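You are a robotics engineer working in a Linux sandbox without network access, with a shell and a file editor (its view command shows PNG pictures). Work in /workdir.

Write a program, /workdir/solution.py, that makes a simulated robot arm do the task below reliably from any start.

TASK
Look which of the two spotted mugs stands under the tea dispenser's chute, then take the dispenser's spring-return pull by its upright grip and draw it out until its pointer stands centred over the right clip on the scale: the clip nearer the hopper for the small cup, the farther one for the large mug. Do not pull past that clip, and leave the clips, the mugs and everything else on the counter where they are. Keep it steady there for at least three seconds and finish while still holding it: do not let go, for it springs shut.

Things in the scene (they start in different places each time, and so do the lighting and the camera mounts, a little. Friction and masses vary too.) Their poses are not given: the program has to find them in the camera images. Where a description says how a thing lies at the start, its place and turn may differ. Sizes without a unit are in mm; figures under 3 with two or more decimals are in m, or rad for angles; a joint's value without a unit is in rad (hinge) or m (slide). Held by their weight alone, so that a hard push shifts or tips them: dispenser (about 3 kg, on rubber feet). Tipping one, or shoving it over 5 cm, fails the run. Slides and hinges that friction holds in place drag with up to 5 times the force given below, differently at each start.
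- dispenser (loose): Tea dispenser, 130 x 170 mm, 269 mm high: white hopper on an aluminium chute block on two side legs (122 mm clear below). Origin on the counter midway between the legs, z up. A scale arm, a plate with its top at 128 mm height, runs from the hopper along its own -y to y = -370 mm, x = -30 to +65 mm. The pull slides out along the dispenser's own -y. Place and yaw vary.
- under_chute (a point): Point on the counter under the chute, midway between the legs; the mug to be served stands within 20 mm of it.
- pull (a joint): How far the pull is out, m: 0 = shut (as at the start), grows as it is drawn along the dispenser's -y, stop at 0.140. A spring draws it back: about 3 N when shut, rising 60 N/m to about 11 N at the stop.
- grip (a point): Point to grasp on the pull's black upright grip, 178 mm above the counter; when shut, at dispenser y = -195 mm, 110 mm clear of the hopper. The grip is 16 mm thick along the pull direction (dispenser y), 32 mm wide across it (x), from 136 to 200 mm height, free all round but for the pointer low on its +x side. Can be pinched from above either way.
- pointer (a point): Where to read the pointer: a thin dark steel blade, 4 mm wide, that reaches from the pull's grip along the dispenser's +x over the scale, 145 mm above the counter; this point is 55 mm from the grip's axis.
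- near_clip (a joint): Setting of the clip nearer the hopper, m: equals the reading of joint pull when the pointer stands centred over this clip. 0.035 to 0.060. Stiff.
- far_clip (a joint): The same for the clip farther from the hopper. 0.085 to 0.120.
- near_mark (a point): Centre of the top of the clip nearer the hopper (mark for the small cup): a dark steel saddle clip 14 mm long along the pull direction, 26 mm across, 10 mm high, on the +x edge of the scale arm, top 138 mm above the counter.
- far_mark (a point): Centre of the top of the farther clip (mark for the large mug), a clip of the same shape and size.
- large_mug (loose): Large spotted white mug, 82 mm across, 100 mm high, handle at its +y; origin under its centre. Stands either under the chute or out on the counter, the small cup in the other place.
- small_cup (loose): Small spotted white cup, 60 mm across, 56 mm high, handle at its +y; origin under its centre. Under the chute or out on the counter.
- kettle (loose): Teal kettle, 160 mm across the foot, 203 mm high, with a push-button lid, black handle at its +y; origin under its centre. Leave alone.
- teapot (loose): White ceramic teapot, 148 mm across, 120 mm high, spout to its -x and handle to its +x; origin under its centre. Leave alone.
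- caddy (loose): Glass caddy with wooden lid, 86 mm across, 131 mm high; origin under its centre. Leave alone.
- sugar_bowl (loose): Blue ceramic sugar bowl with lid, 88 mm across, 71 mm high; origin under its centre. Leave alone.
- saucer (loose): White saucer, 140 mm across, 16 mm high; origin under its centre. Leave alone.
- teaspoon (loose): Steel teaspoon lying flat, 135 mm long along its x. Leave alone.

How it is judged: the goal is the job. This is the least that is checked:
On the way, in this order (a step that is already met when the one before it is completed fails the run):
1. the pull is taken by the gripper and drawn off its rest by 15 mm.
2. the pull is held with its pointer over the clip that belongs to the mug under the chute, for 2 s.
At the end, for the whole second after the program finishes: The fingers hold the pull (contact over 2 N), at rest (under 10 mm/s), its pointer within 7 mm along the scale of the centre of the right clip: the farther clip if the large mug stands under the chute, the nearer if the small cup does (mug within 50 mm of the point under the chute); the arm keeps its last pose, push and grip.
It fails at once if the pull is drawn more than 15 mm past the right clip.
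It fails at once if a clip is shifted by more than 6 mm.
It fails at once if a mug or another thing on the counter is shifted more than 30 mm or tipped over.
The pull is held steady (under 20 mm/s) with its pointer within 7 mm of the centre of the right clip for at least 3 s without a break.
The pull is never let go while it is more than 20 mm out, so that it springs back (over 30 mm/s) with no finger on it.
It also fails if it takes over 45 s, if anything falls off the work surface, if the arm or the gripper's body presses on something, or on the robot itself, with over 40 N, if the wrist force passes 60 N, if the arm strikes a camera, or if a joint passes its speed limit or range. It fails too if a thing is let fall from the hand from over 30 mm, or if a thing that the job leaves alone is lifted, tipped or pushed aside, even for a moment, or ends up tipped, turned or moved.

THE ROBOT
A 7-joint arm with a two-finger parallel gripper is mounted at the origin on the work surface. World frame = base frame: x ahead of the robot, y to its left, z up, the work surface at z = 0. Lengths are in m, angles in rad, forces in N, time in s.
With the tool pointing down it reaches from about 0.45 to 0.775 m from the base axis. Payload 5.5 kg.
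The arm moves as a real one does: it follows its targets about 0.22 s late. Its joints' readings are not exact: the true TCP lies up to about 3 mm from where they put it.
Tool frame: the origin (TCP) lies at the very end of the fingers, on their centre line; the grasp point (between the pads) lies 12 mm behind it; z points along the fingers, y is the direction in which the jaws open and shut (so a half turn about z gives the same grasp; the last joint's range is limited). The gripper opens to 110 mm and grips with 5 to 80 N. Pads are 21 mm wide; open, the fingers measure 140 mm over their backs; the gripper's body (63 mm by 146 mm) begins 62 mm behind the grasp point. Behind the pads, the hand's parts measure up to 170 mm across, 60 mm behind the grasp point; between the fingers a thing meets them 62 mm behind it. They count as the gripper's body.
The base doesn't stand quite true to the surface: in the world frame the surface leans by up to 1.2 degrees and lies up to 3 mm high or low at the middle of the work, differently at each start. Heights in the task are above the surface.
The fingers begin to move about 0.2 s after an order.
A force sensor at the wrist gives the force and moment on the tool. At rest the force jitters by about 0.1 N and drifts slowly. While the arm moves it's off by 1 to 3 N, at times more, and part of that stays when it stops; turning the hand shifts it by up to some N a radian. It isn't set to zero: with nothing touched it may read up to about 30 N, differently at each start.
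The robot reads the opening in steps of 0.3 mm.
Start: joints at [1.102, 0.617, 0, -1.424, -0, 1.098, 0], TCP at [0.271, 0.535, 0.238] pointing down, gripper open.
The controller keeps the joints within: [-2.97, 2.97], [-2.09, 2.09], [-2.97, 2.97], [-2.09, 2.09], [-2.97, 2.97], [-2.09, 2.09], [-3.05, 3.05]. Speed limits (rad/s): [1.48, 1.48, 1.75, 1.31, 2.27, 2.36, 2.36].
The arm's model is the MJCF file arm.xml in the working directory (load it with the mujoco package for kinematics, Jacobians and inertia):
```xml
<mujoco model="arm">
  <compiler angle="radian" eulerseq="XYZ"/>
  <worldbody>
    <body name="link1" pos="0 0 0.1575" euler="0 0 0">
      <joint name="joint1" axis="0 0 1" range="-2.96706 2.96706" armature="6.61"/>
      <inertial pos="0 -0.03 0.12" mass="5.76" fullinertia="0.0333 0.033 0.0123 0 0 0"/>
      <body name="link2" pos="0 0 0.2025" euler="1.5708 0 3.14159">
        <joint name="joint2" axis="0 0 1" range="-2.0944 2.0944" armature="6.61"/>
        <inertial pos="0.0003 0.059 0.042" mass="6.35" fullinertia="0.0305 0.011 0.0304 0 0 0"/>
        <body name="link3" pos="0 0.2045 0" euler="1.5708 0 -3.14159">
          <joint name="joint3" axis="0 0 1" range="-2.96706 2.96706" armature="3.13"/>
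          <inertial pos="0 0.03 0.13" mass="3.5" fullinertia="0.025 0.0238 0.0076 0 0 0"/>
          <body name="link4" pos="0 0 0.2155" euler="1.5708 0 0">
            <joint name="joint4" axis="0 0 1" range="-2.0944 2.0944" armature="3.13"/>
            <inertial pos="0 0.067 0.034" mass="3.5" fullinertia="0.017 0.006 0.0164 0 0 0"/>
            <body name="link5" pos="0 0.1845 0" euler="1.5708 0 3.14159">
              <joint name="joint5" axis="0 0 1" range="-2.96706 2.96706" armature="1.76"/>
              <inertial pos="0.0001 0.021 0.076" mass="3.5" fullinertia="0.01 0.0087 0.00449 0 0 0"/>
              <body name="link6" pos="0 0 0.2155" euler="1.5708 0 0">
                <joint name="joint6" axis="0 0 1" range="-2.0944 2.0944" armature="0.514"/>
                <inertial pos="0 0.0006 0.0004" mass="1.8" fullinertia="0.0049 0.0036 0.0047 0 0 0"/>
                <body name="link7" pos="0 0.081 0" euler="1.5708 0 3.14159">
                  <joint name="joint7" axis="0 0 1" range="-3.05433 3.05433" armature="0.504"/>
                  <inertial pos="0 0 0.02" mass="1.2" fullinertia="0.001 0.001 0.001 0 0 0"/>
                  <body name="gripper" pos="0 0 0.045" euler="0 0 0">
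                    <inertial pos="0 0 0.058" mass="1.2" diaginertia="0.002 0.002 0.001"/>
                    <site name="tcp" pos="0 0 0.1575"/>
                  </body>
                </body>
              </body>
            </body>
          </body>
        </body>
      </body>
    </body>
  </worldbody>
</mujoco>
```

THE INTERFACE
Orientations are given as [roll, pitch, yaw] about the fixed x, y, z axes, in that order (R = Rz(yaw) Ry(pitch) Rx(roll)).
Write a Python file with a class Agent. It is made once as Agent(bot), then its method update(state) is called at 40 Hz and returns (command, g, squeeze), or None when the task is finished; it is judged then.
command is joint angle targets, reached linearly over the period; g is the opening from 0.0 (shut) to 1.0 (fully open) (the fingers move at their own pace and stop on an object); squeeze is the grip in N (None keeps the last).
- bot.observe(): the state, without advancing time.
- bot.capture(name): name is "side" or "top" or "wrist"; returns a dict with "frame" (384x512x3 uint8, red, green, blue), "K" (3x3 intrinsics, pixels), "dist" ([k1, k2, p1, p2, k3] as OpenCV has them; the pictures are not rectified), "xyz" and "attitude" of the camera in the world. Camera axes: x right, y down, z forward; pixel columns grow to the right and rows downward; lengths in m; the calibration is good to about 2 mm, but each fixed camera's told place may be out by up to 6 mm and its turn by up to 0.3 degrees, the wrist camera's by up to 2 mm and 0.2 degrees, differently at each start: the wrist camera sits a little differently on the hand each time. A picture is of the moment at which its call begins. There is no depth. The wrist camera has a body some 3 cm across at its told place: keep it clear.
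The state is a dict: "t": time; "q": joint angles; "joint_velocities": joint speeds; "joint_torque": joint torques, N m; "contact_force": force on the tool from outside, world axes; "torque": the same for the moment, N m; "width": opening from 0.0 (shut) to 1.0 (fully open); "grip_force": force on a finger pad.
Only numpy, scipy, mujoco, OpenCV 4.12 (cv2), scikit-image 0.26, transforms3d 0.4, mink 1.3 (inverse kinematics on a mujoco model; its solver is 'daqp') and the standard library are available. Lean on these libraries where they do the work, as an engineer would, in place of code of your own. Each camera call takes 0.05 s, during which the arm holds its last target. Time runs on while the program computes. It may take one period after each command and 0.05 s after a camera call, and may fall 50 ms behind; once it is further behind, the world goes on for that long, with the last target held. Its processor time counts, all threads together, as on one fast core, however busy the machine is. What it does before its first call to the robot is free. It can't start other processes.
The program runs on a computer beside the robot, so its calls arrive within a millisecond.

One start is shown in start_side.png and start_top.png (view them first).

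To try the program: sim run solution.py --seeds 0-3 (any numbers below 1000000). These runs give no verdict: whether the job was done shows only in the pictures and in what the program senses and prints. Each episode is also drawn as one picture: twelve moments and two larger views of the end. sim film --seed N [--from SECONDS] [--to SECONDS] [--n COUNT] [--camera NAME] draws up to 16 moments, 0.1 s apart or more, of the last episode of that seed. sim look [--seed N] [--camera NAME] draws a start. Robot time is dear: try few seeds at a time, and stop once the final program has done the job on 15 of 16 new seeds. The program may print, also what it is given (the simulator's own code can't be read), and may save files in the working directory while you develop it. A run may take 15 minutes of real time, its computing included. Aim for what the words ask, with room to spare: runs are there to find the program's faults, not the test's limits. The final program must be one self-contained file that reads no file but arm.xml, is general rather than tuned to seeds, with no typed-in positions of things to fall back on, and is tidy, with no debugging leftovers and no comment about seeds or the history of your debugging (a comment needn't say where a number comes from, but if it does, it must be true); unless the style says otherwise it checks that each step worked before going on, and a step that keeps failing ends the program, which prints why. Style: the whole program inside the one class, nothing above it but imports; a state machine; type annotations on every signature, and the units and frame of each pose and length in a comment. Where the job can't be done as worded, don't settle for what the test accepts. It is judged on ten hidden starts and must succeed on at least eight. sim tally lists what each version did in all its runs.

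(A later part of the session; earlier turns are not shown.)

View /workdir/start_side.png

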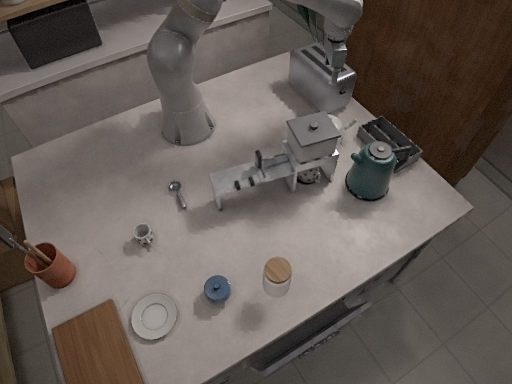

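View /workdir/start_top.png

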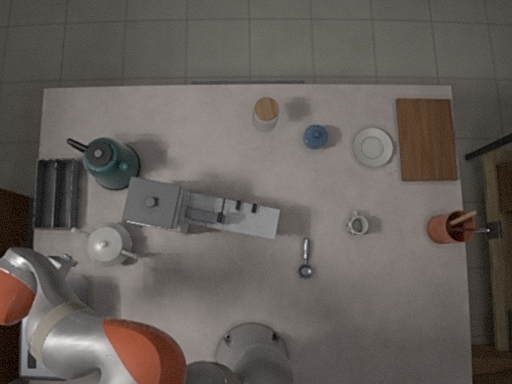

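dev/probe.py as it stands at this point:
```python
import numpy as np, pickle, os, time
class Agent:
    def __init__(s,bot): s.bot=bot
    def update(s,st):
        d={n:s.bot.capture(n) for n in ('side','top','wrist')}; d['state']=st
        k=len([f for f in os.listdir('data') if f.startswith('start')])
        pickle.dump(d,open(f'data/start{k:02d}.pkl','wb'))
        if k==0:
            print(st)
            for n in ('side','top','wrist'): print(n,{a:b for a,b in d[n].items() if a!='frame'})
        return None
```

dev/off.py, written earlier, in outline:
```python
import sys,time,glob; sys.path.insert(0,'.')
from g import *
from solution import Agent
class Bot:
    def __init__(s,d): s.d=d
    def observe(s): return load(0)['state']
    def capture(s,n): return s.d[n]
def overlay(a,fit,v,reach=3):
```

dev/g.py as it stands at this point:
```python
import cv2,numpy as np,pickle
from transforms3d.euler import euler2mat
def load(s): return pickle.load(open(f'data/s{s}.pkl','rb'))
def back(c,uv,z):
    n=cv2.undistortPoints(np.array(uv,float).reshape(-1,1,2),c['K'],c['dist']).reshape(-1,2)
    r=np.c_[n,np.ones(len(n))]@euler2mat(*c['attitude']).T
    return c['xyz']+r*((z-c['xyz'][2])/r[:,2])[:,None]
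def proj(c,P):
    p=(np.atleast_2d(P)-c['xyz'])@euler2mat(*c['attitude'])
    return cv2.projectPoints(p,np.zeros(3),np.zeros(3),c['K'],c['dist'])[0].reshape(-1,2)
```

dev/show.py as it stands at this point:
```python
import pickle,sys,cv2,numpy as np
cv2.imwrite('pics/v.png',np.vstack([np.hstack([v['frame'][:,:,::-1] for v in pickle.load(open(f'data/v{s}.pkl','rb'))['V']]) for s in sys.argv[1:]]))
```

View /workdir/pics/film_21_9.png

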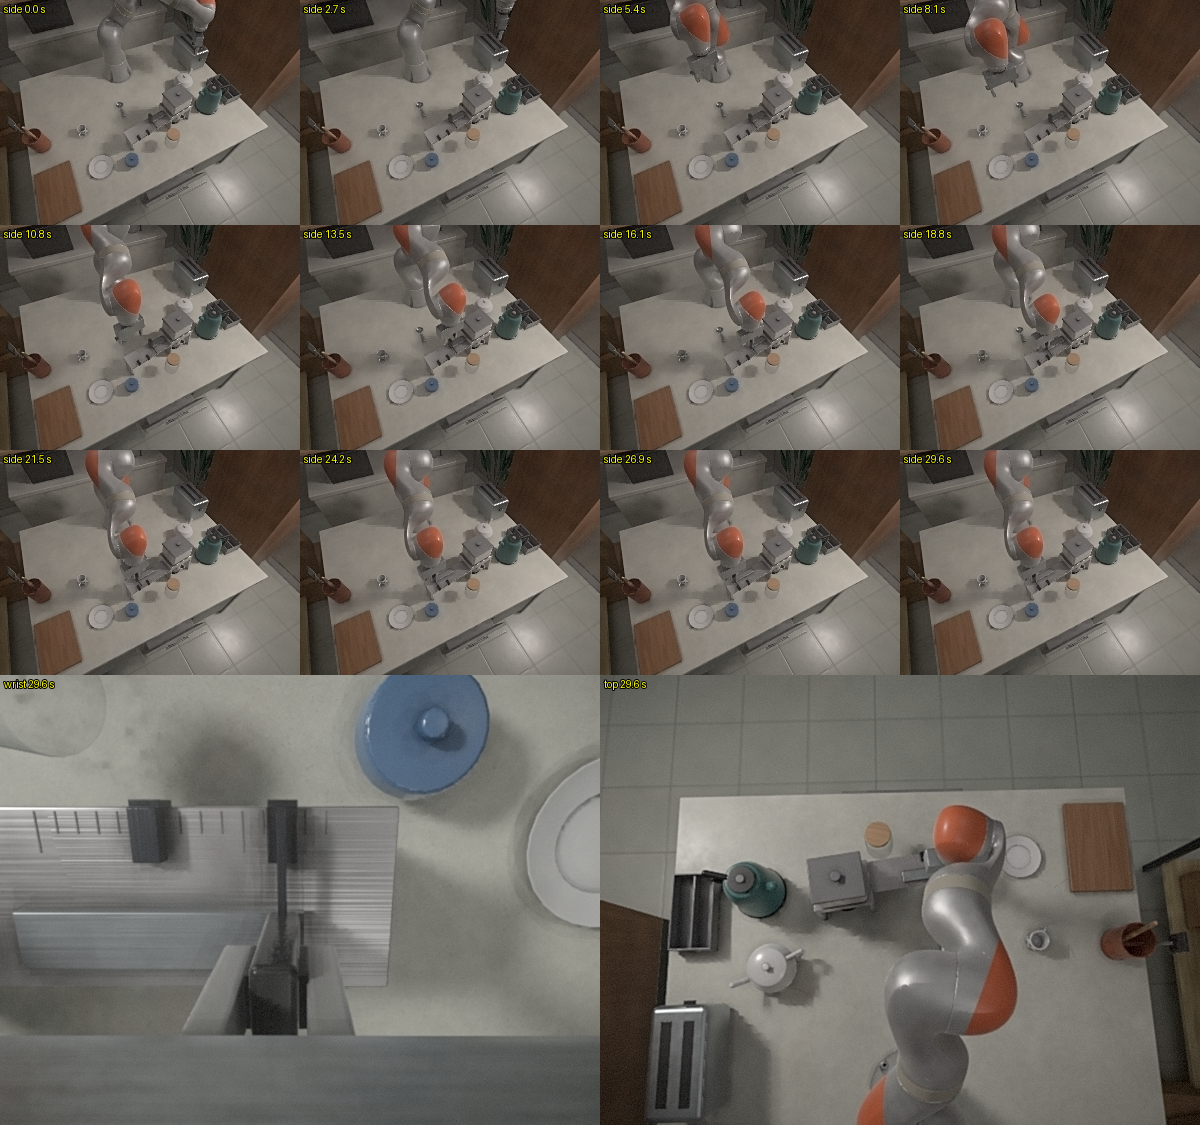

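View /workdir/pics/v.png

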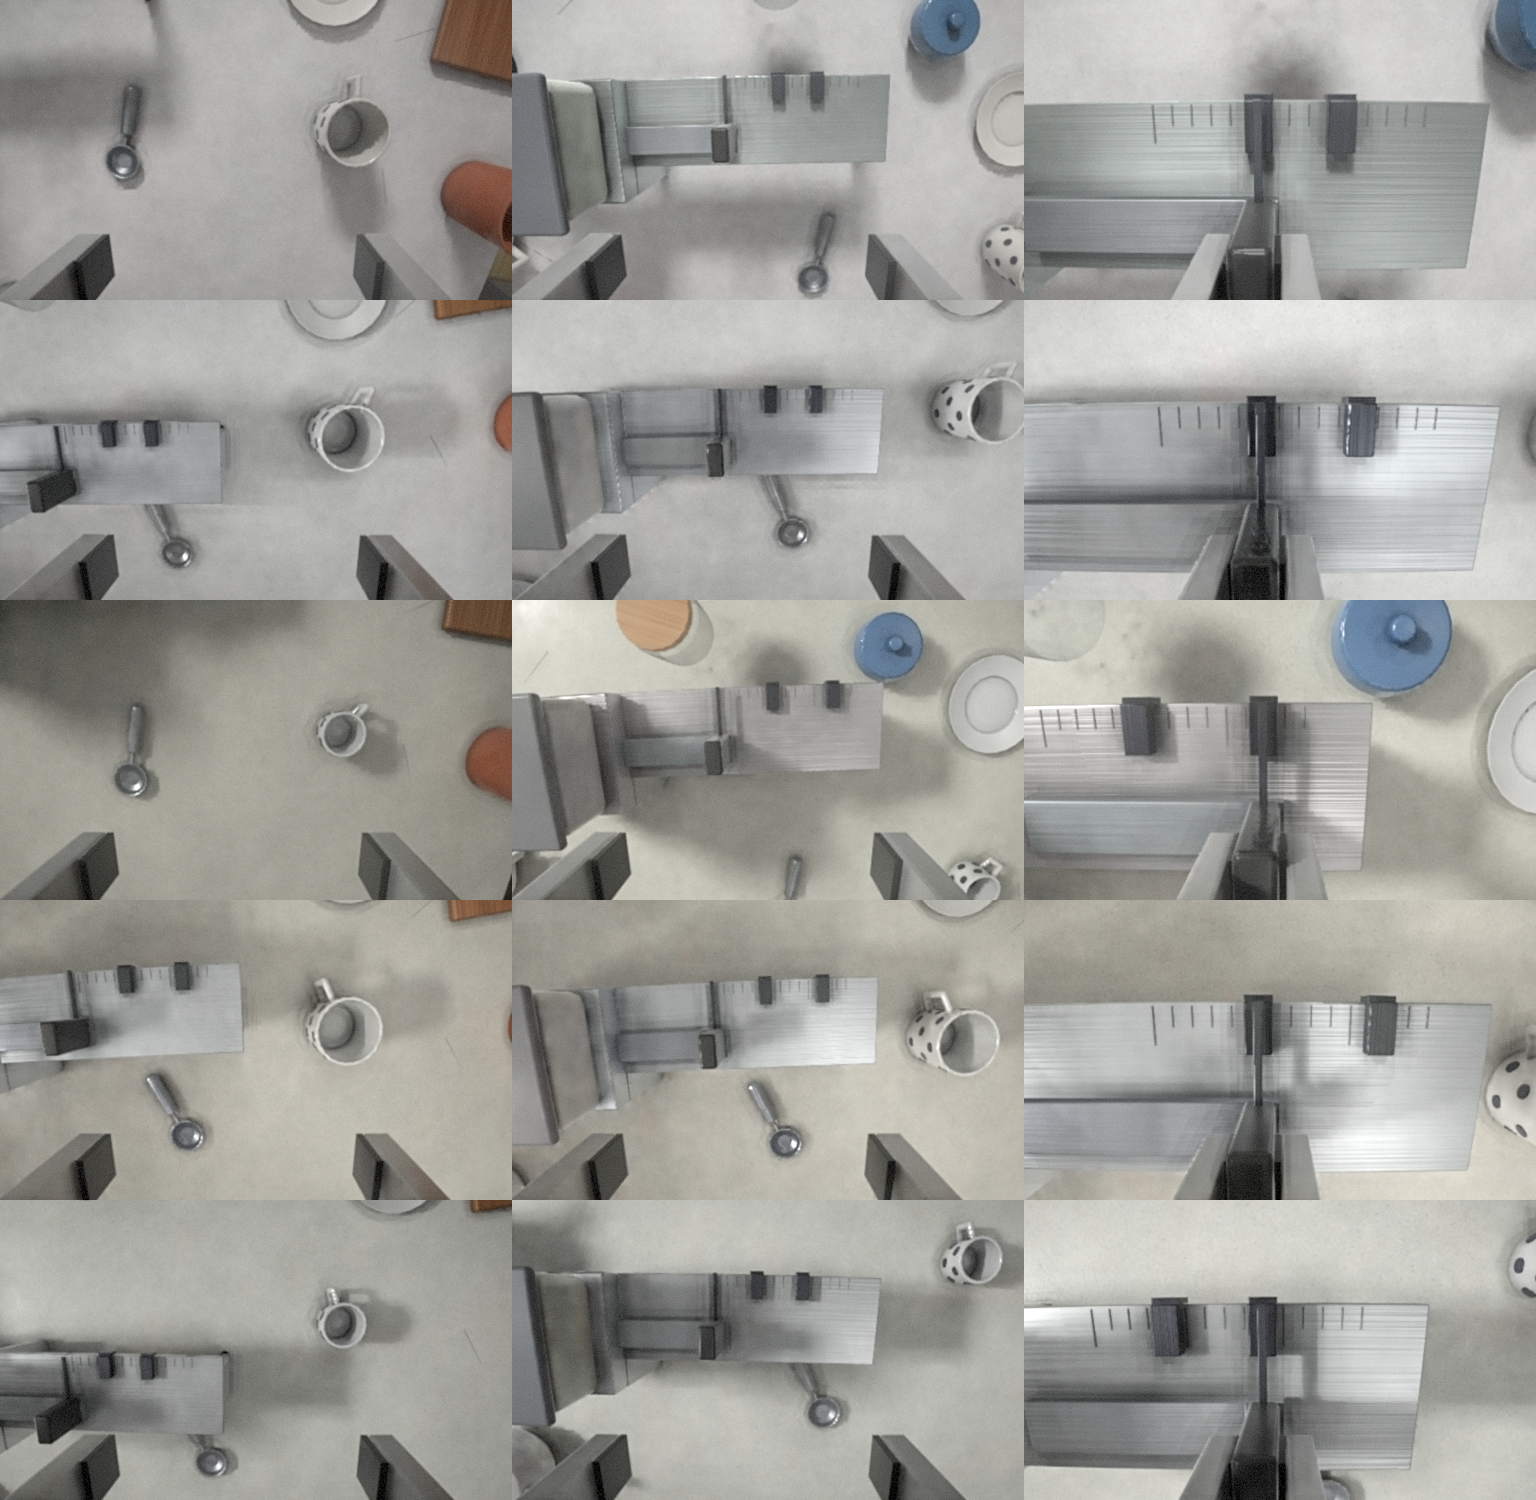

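```bash
cd /workdir; cat > dev/probe.py <<'E'
import pickle
class Agent:
    def __init__(s,bot): s.bot=bot
    def update(s,st):
        d={n:s.bot.capture(n) for n in ('side','top')}; k='%d'%(d['top']['xyz'][0]*1e6)
        pickle.dump(d,open(f'data/p{k}.pkl','wb')); print('key',k)
E
sim run dev/probe.py --seeds 12-39 > /tmp/p; python - <<'E'
import re,os
for s,k in re.findall(r'seed (\d+): ran.*?key (\d+)',open('/tmp/p').read(),re.S): os.rename(f'data/p{k}.pkl',f'data/s{s}.pkl')
E
cat > dev/many.py <<'E'
from off import *
np.set_printoptions(suppress=True,precision=3,linewidth=200)
T=[]
for s in range(40):
    a=Agent(Bot(load(s))); top,side=a.look('top'),a.look('side'); m,a.fit=a.find_dispenser(top,side)
    r=[a.find_rim([top,side],k) for k in a.MUGS]; free=int(r[1][0]>r[0][0])
    print(s,round(m,3),round(float(rival(a,top,side,a.fit)),3),a.fit[[0,1,3]],'rims',round(r[0][0],2),round(r[1][0],2),r[free][1])
    g=a.grid(a.fit[:2],a.fit[3],.0015,160); t=[]
    for v in (top,side):
        im=a.plan(v,np.exp(v.shade)*1.4-14,g,160,(0,0,.056)); im=cv2.cvtColor(np.clip(im,0,255).astype(np.uint8),cv2.COLOR_GRAY2BGR)
        cv2.drawMarker(im,(80,80),(0,0,255),cv2.MARKER_CROSS,8); cv2.circle(im,(80,80),33,(0,200,255),1); t.append(im)
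    t=np.hstack(t); cv2.putText(t,f"{s} {'cup' if free else 'MUG'}",(2,14),0,.5,(0,255,0),1); T.append(t)
cv2.imwrite('pics/v.png',np.vstack([np.hstack(T[i:i+5]) for i in range(0,40,5)]))
E
python dev/many.py
```

View /workdir/pics/v.png

```text
0 0.587 0.01 [ 0.511  0.182 -0.262] rims 0.4 0.73 [ 0.442 -0.312]
1 0.541 0.026 [0.522 0.236 0.209] rims 0.5 0.64 [ 0.47  -0.416]
2 0.528 0.016 [ 0.537  0.161 -0.209] rims 0.44 0.77 [ 0.472 -0.362]
3 0.485 0.009 [0.551 0.145 0.052] rims 0.44 0.8 [ 0.556 -0.424]
4 0.597 0.014 [ 0.56   0.189 -0.209] rims 0.38 0.67 [ 0.51  -0.366]
5 0.608 0.038 [0.522 0.216 0.   ] rims 0.46 0.73 [ 0.518 -0.38 ]
6 0.698 0.02 [ 0.509  0.205 -0.052] rims 0.69 0.38 [ 0.44  -0.388]
7 0.489 0.019 [ 0.603  0.227 -0.157] rims 0.45 0.77 [ 0.572 -0.37 ]
8 0.489 0.01 [0.525 0.243 0.157] rims 0.78 0.33 [ 0.426 -0.402]
9 0.446 0.027 [0.611 0.194 0.105] rims 0.77 0.38 [ 0.442 -0.4  ]
10 0.177 0.01 [ 0.582  0.145 -0.157] rims 0.39 0.74 [ 0.48 -0.34]
11 0.13 0.038 [ 0.487  0.213 -0.209] rims 0.86 0.41 [ 0.472 -0.314]
12 0.696 0.034 [ 0.521  0.137 -0.105] rims 0.46 0.83 [ 0.52 -0.37]
13 0.446 0.05 [ 0.567  0.229 -0.105] rims 0.45 0.75 [ 0.532 -0.314]
14 0.654 0.03 [0.594 0.17  0.209] rims 0.77 0.37 [ 0.496 -0.336]
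15 0.473 0.026 [ 0.548  0.171 -0.209] rims 0.68 0.34 [ 0.478 -0.272]
16 0.553 0.075 [ 0.599  0.157 -0.105] rims 0.44 0.74 [ 0.482 -0.368]
17 0.211 0.031 [ 0.56   0.187 -0.052] rims 0.82 0.36 [ 0.46  -0.426]
18 0.433 0.027 [ 0.475  0.158 -0.209] rims 0.72 0.36 [ 0.436 -0.43 ]
19 0.228 0.013 [ 0.489  0.262 -0.209] rims 0.86 0.34 [ 0.414 -0.37 ]
20 0.445 0.019 [0.56  0.122 0.052] rims 0.78 0.39 [ 0.542 -0.354]
21 0.145 0.017 [ 0.506  0.225 -0.209] rims 0.79 0.38 [ 0.58  -0.374]
22 0.608 0.032 [0.555 0.214 0.052] rims 0.7 0.33 [ 0.42 -0.4 ]
23 0.369 0.026 [ 0.511  0.212 -0.209] rims 0.44 0.85 [ 0.464 -0.364]
24 0.22 0.024 [0.51  0.176 0.   ] rims 0.42 0.71 [ 0.494 -0.336]
25 0.369 0.017 [ 0.494  0.146 -0.052] rims 0.43 0.75 [ 0.422 -0.392]
26 0.448 0.031 [0.549 0.163 0.105] rims 0.82 0.36 [ 0.502 -0.43 ]
27 0.509 0.015 [ 0.508  0.171 -0.105] rims 0.34 0.72 [ 0.408 -0.326]
28 0.718 0.012 [ 0.587  0.22  -0.209] rims 0.4 0.75 [ 0.512 -0.35 ]
29 0.293 0.007 [ 0.485  0.177 -0.105] rims 0.4 0.65 [ 0.408 -0.41 ]
30 0.571 0.016 [0.535 0.129 0.052] rims 0.85 0.34 [ 0.504 -0.376]
31 0.428 0.015 [0.574 0.132 0.   ] rims 0.41 0.83 [ 0.548 -0.4  ]
32 0.221 0.018 [ 0.556  0.187 -0.052] rims 0.79 0.32 [ 0.516 -0.312]
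33 0.253 0.041 [ 0.581  0.179 -0.105] rims 0.45 0.82 [ 0.494 -0.388]
34 0.536 0.005 [0.439 0.256 0.105] rims 0.74 0.31 [ 0.532 -0.348]
35 0.3 0.01 [0.484 0.187 0.209] rims 0.8 0.33 [ 0.56  -0.362]
36 0.238 0.018 [ 0.512  0.185 -0.052] rims 0.41 0.72 [ 0.446 -0.4  ]
37 0.414 0.023 [0.613 0.214 0.105] rims 0.42 0.51 [ 0.5   -0.406]
38 0.419 0.024 [0.568 0.118 0.052] rims 0.75 0.4 [ 0.424 -0.398]
39 0.38 0.035 [ 0.489  0.145 -0.105] rims 0.9 0.36 [ 0.56  -0.378]
```

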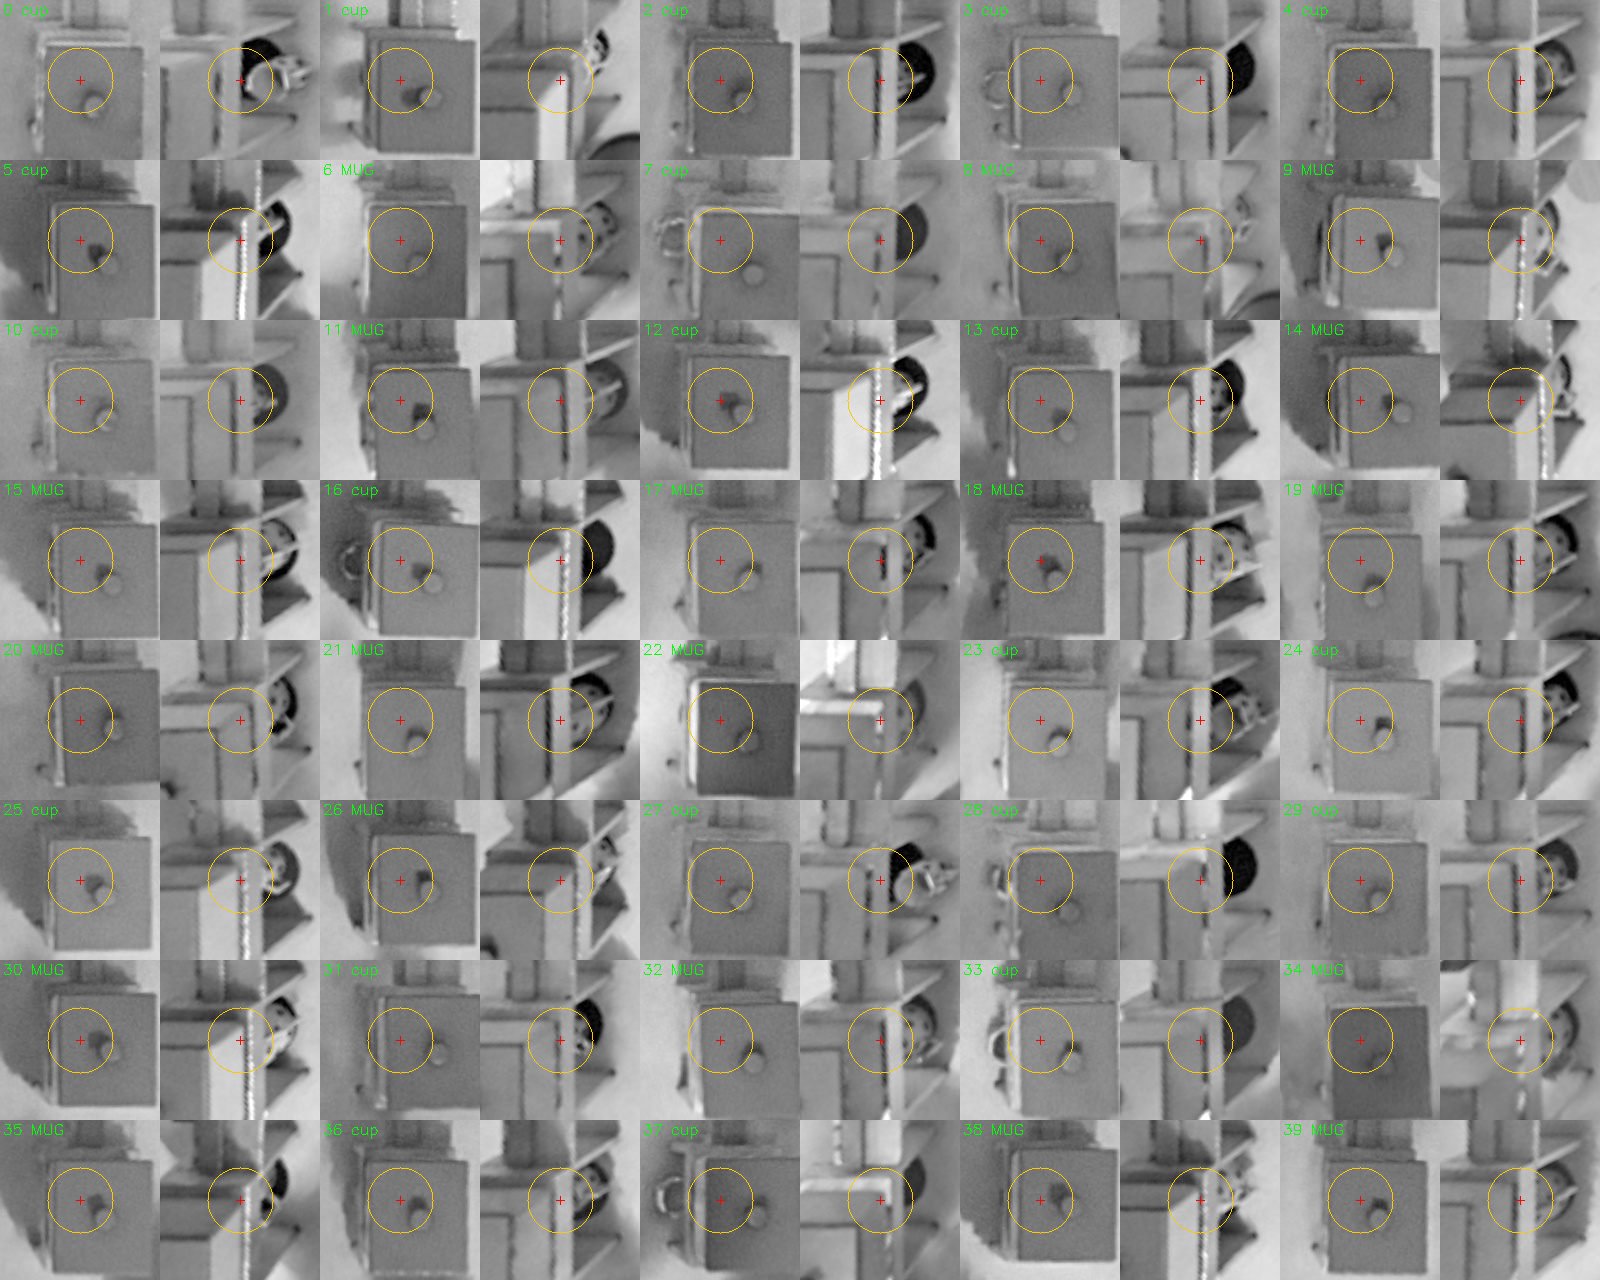

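```bash
cd /workdir; cat > dev/rim.py <<'E'
from off import *
import glob
np.set_printoptions(suppress=True,precision=3,linewidth=200)
def ring(a,view,mug,grid,cell,count,angles):
    level=a.plan(view,view.shade,grid,count,(0,0,mug.height)); sc=np.zeros_like(level)
    for sp in np.column_stack([np.sin(angles),np.cos(angles)]):
        i,r,o=(np.roll(level,-np.rint(sp*r/cell).astype(int),(0,1)) for r in mug.radius+np.array([-.008,-.002,.004]))
        sc+=2*np.clip(10*(r-i),-1,1)+np.clip(10*(r-o),-1,1)
    return sc/3/len(angles)
A=np.linspace(0,2*np.pi,32,endpoint=False)
for f in glob.glob('data/r*.pkl'):
    L=pickle.load(open(f,'rb'))['log'];a=Agent(Bot({l['name']:l['shot'] for l in L[:3]}));V=[a.look(n) for n in('top','side','wrist')];a.fit=L[2]['fit']
    p=max((a.find_rim(V,m) for m in a.MUGS),key=lambda x:x[0])[1];g=a.grid(p,0,.002,100)
    print([[round(float(ring(a,v,m,g,.002,100,A)[38:62,38:62].max()),2) for v in V] for m in a.MUGS])
for s in range(40):
    a=Agent(Bot(load(s))); top,side=a.look('top'),a.look('side'); m,a.fit=a.find_dispenser(top,side)
    r=[a.find_rim([top,side],k) for k in a.MUGS]; free=int(r[1][0]>r[0][0]); g=a.grid(r[free][1],0,.002,100)
    if s in(37,1,29,4):
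        for m in a.MUGS: print('   ',[(round(x[1],2),x[3]) for x in (cv2.minMaxLoc(ring(a,v,m,g,.002,100,A)) for v in(top,side))])
    g=a.grid(a.fit[:2],a.fit[3],.002,140); mug=a.MUGS[1-free]
    t=ring(a,top,mug,g,.002,140,np.linspace(.5*np.pi,1.5*np.pi,17))[55:86,28:53]; u=ring(a,side,mug,g,.002,140,np.linspace(-.75*np.pi,.75*np.pi,25))[55:86,87:112]
    (_,tm,_,tl),(_,um,_,ul)=cv2.minMaxLoc(t),cv2.minMaxLoc(u)
    print(s,mug.name,'*' if s in(0,3,7,16,27,28,33,37) else ' ',round(tm,2),((tl[0]+28-70)*2,(tl[1]-15)*2),round(um,2),((ul[0]+17)*2,(ul[1]-15)*2))
cv2.imwrite('pics/v.png',np.hstack([cv2.resize(load(37)[n]['frame'][:,:,::-1],None,fx=2,fy=2) for n in('top','side')]))
E
python dev/rim.py
```

View /workdir/pics/v.png

```text
[[0.96, 0.76, 0.97], [0.29, 0.25, 0.45]]
[[0.91, 0.87, 0.93], [0.26, 0.27, 0.37]]
[[0.5, 0.46, 0.45], [0.89, 0.77, 0.88]]
[[0.54, 0.53, 0.39], [0.76, 0.64, 0.77]]
[[0.43, 0.4, 0.53], [0.93, 0.73, 0.97]]
0 small cup * 0.43 (-38, -28) 0.59 (42, 4)
    [(0.55, (49, 50)), (0.54, (46, 41))]
    [(0.75, (50, 51)), (0.64, (53, 45))]
1 small cup   0.41 (-76, -4) 0.31 (46, -28)
2 small cup   0.48 (-50, -4) 0.53 (48, -30)
3 small cup * 0.5 (-60, 14) 0.43 (46, 4)
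    [(0.48, (59, 39)), (0.49, (75, 46))]
    [(0.86, (51, 51)), (0.67, (53, 50))]
4 small cup   0.22 (-48, -24) 0.46 (34, 10)
5 small cup   0.36 (-44, 0) 0.41 (54, -30)
6 large mug   0.25 (-40, -8) 0.37 (78, 2)
7 small cup * 0.59 (-62, -4) 0.38 (38, 6)
8 large mug   0.23 (-48, -22) 0.25 (82, -16)
9 large mug   0.35 (-82, 24) 0.35 (54, 22)
10 small cup   0.23 (-36, -30) 0.47 (40, -26)
11 large mug   0.38 (-36, 28) 0.25 (80, 6)
12 small cup   0.23 (-80, 8) 0.57 (36, 30)
13 small cup   0.43 (-84, 2) 0.51 (46, -20)
14 large mug   0.42 (-84, 20) 0.36 (80, -30)
15 large mug   0.33 (-58, 30) 0.37 (82, 30)
16 small cup * 0.7 (-58, 2) 0.41 (52, -2)
17 large mug   0.13 (-36, 16) 0.35 (70, 18)
18 large mug   0.34 (-66, -4) 0.44 (68, -30)
19 large mug   0.33 (-36, -14) 0.32 (74, 2)
20 large mug   0.23 (-48, 18) 0.27 (80, -14)
21 large mug   0.19 (-38, -6) 0.32 (66, -2)
22 large mug   0.39 (-36, -14) 0.28 (46, -14)
23 small cup   0.48 (-36, -28) 0.52 (42, 0)
24 small cup   0.3 (-36, 22) 0.47 (74, -20)
25 small cup   0.38 (-84, 24) 0.49 (66, -30)
26 large mug   0.39 (-72, 0) 0.37 (82, 10)
27 small cup * 0.41 (-36, 0) 0.49 (50, 8)
28 small cup * 0.54 (-42, 2) 0.4 (48, 0)
    [(0.46, (50, 37)), (0.4, (63, 43))]
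    [(0.76, (50, 51)), (0.65, (46, 52))]
29 small cup   0.24 (-40, -12) 0.41 (44, 2)
30 large mug   0.32 (-84, 22) 0.38 (68, -10)
31 small cup   0.32 (-36, 4) 0.43 (60, -12)
32 large mug   0.23 (-40, -30) 0.3 (80, 10)
33 small cup * 0.83 (-48, 10) 0.39 (44, 0)
34 large mug   0.17 (-36, -2) 0.35 (42, -26)
35 large mug   0.29 (-84, -4) 0.32 (74, 12)
36 small cup   0.41 (-70, -2) 0.4 (34, 8)
    [(0.49, (52, 50)), (0.41, (75, 64))]
    [(0.81, (51, 52)), (0.51, (49, 52))]
37 small cup * 0.96 (-64, -6) 0.4 (46, -22)
38 large mug   0.33 (-78, 28) 0.46 (72, 28)
39 large mug   0.24 (-54, -16) 0.27 (60, 10)
```

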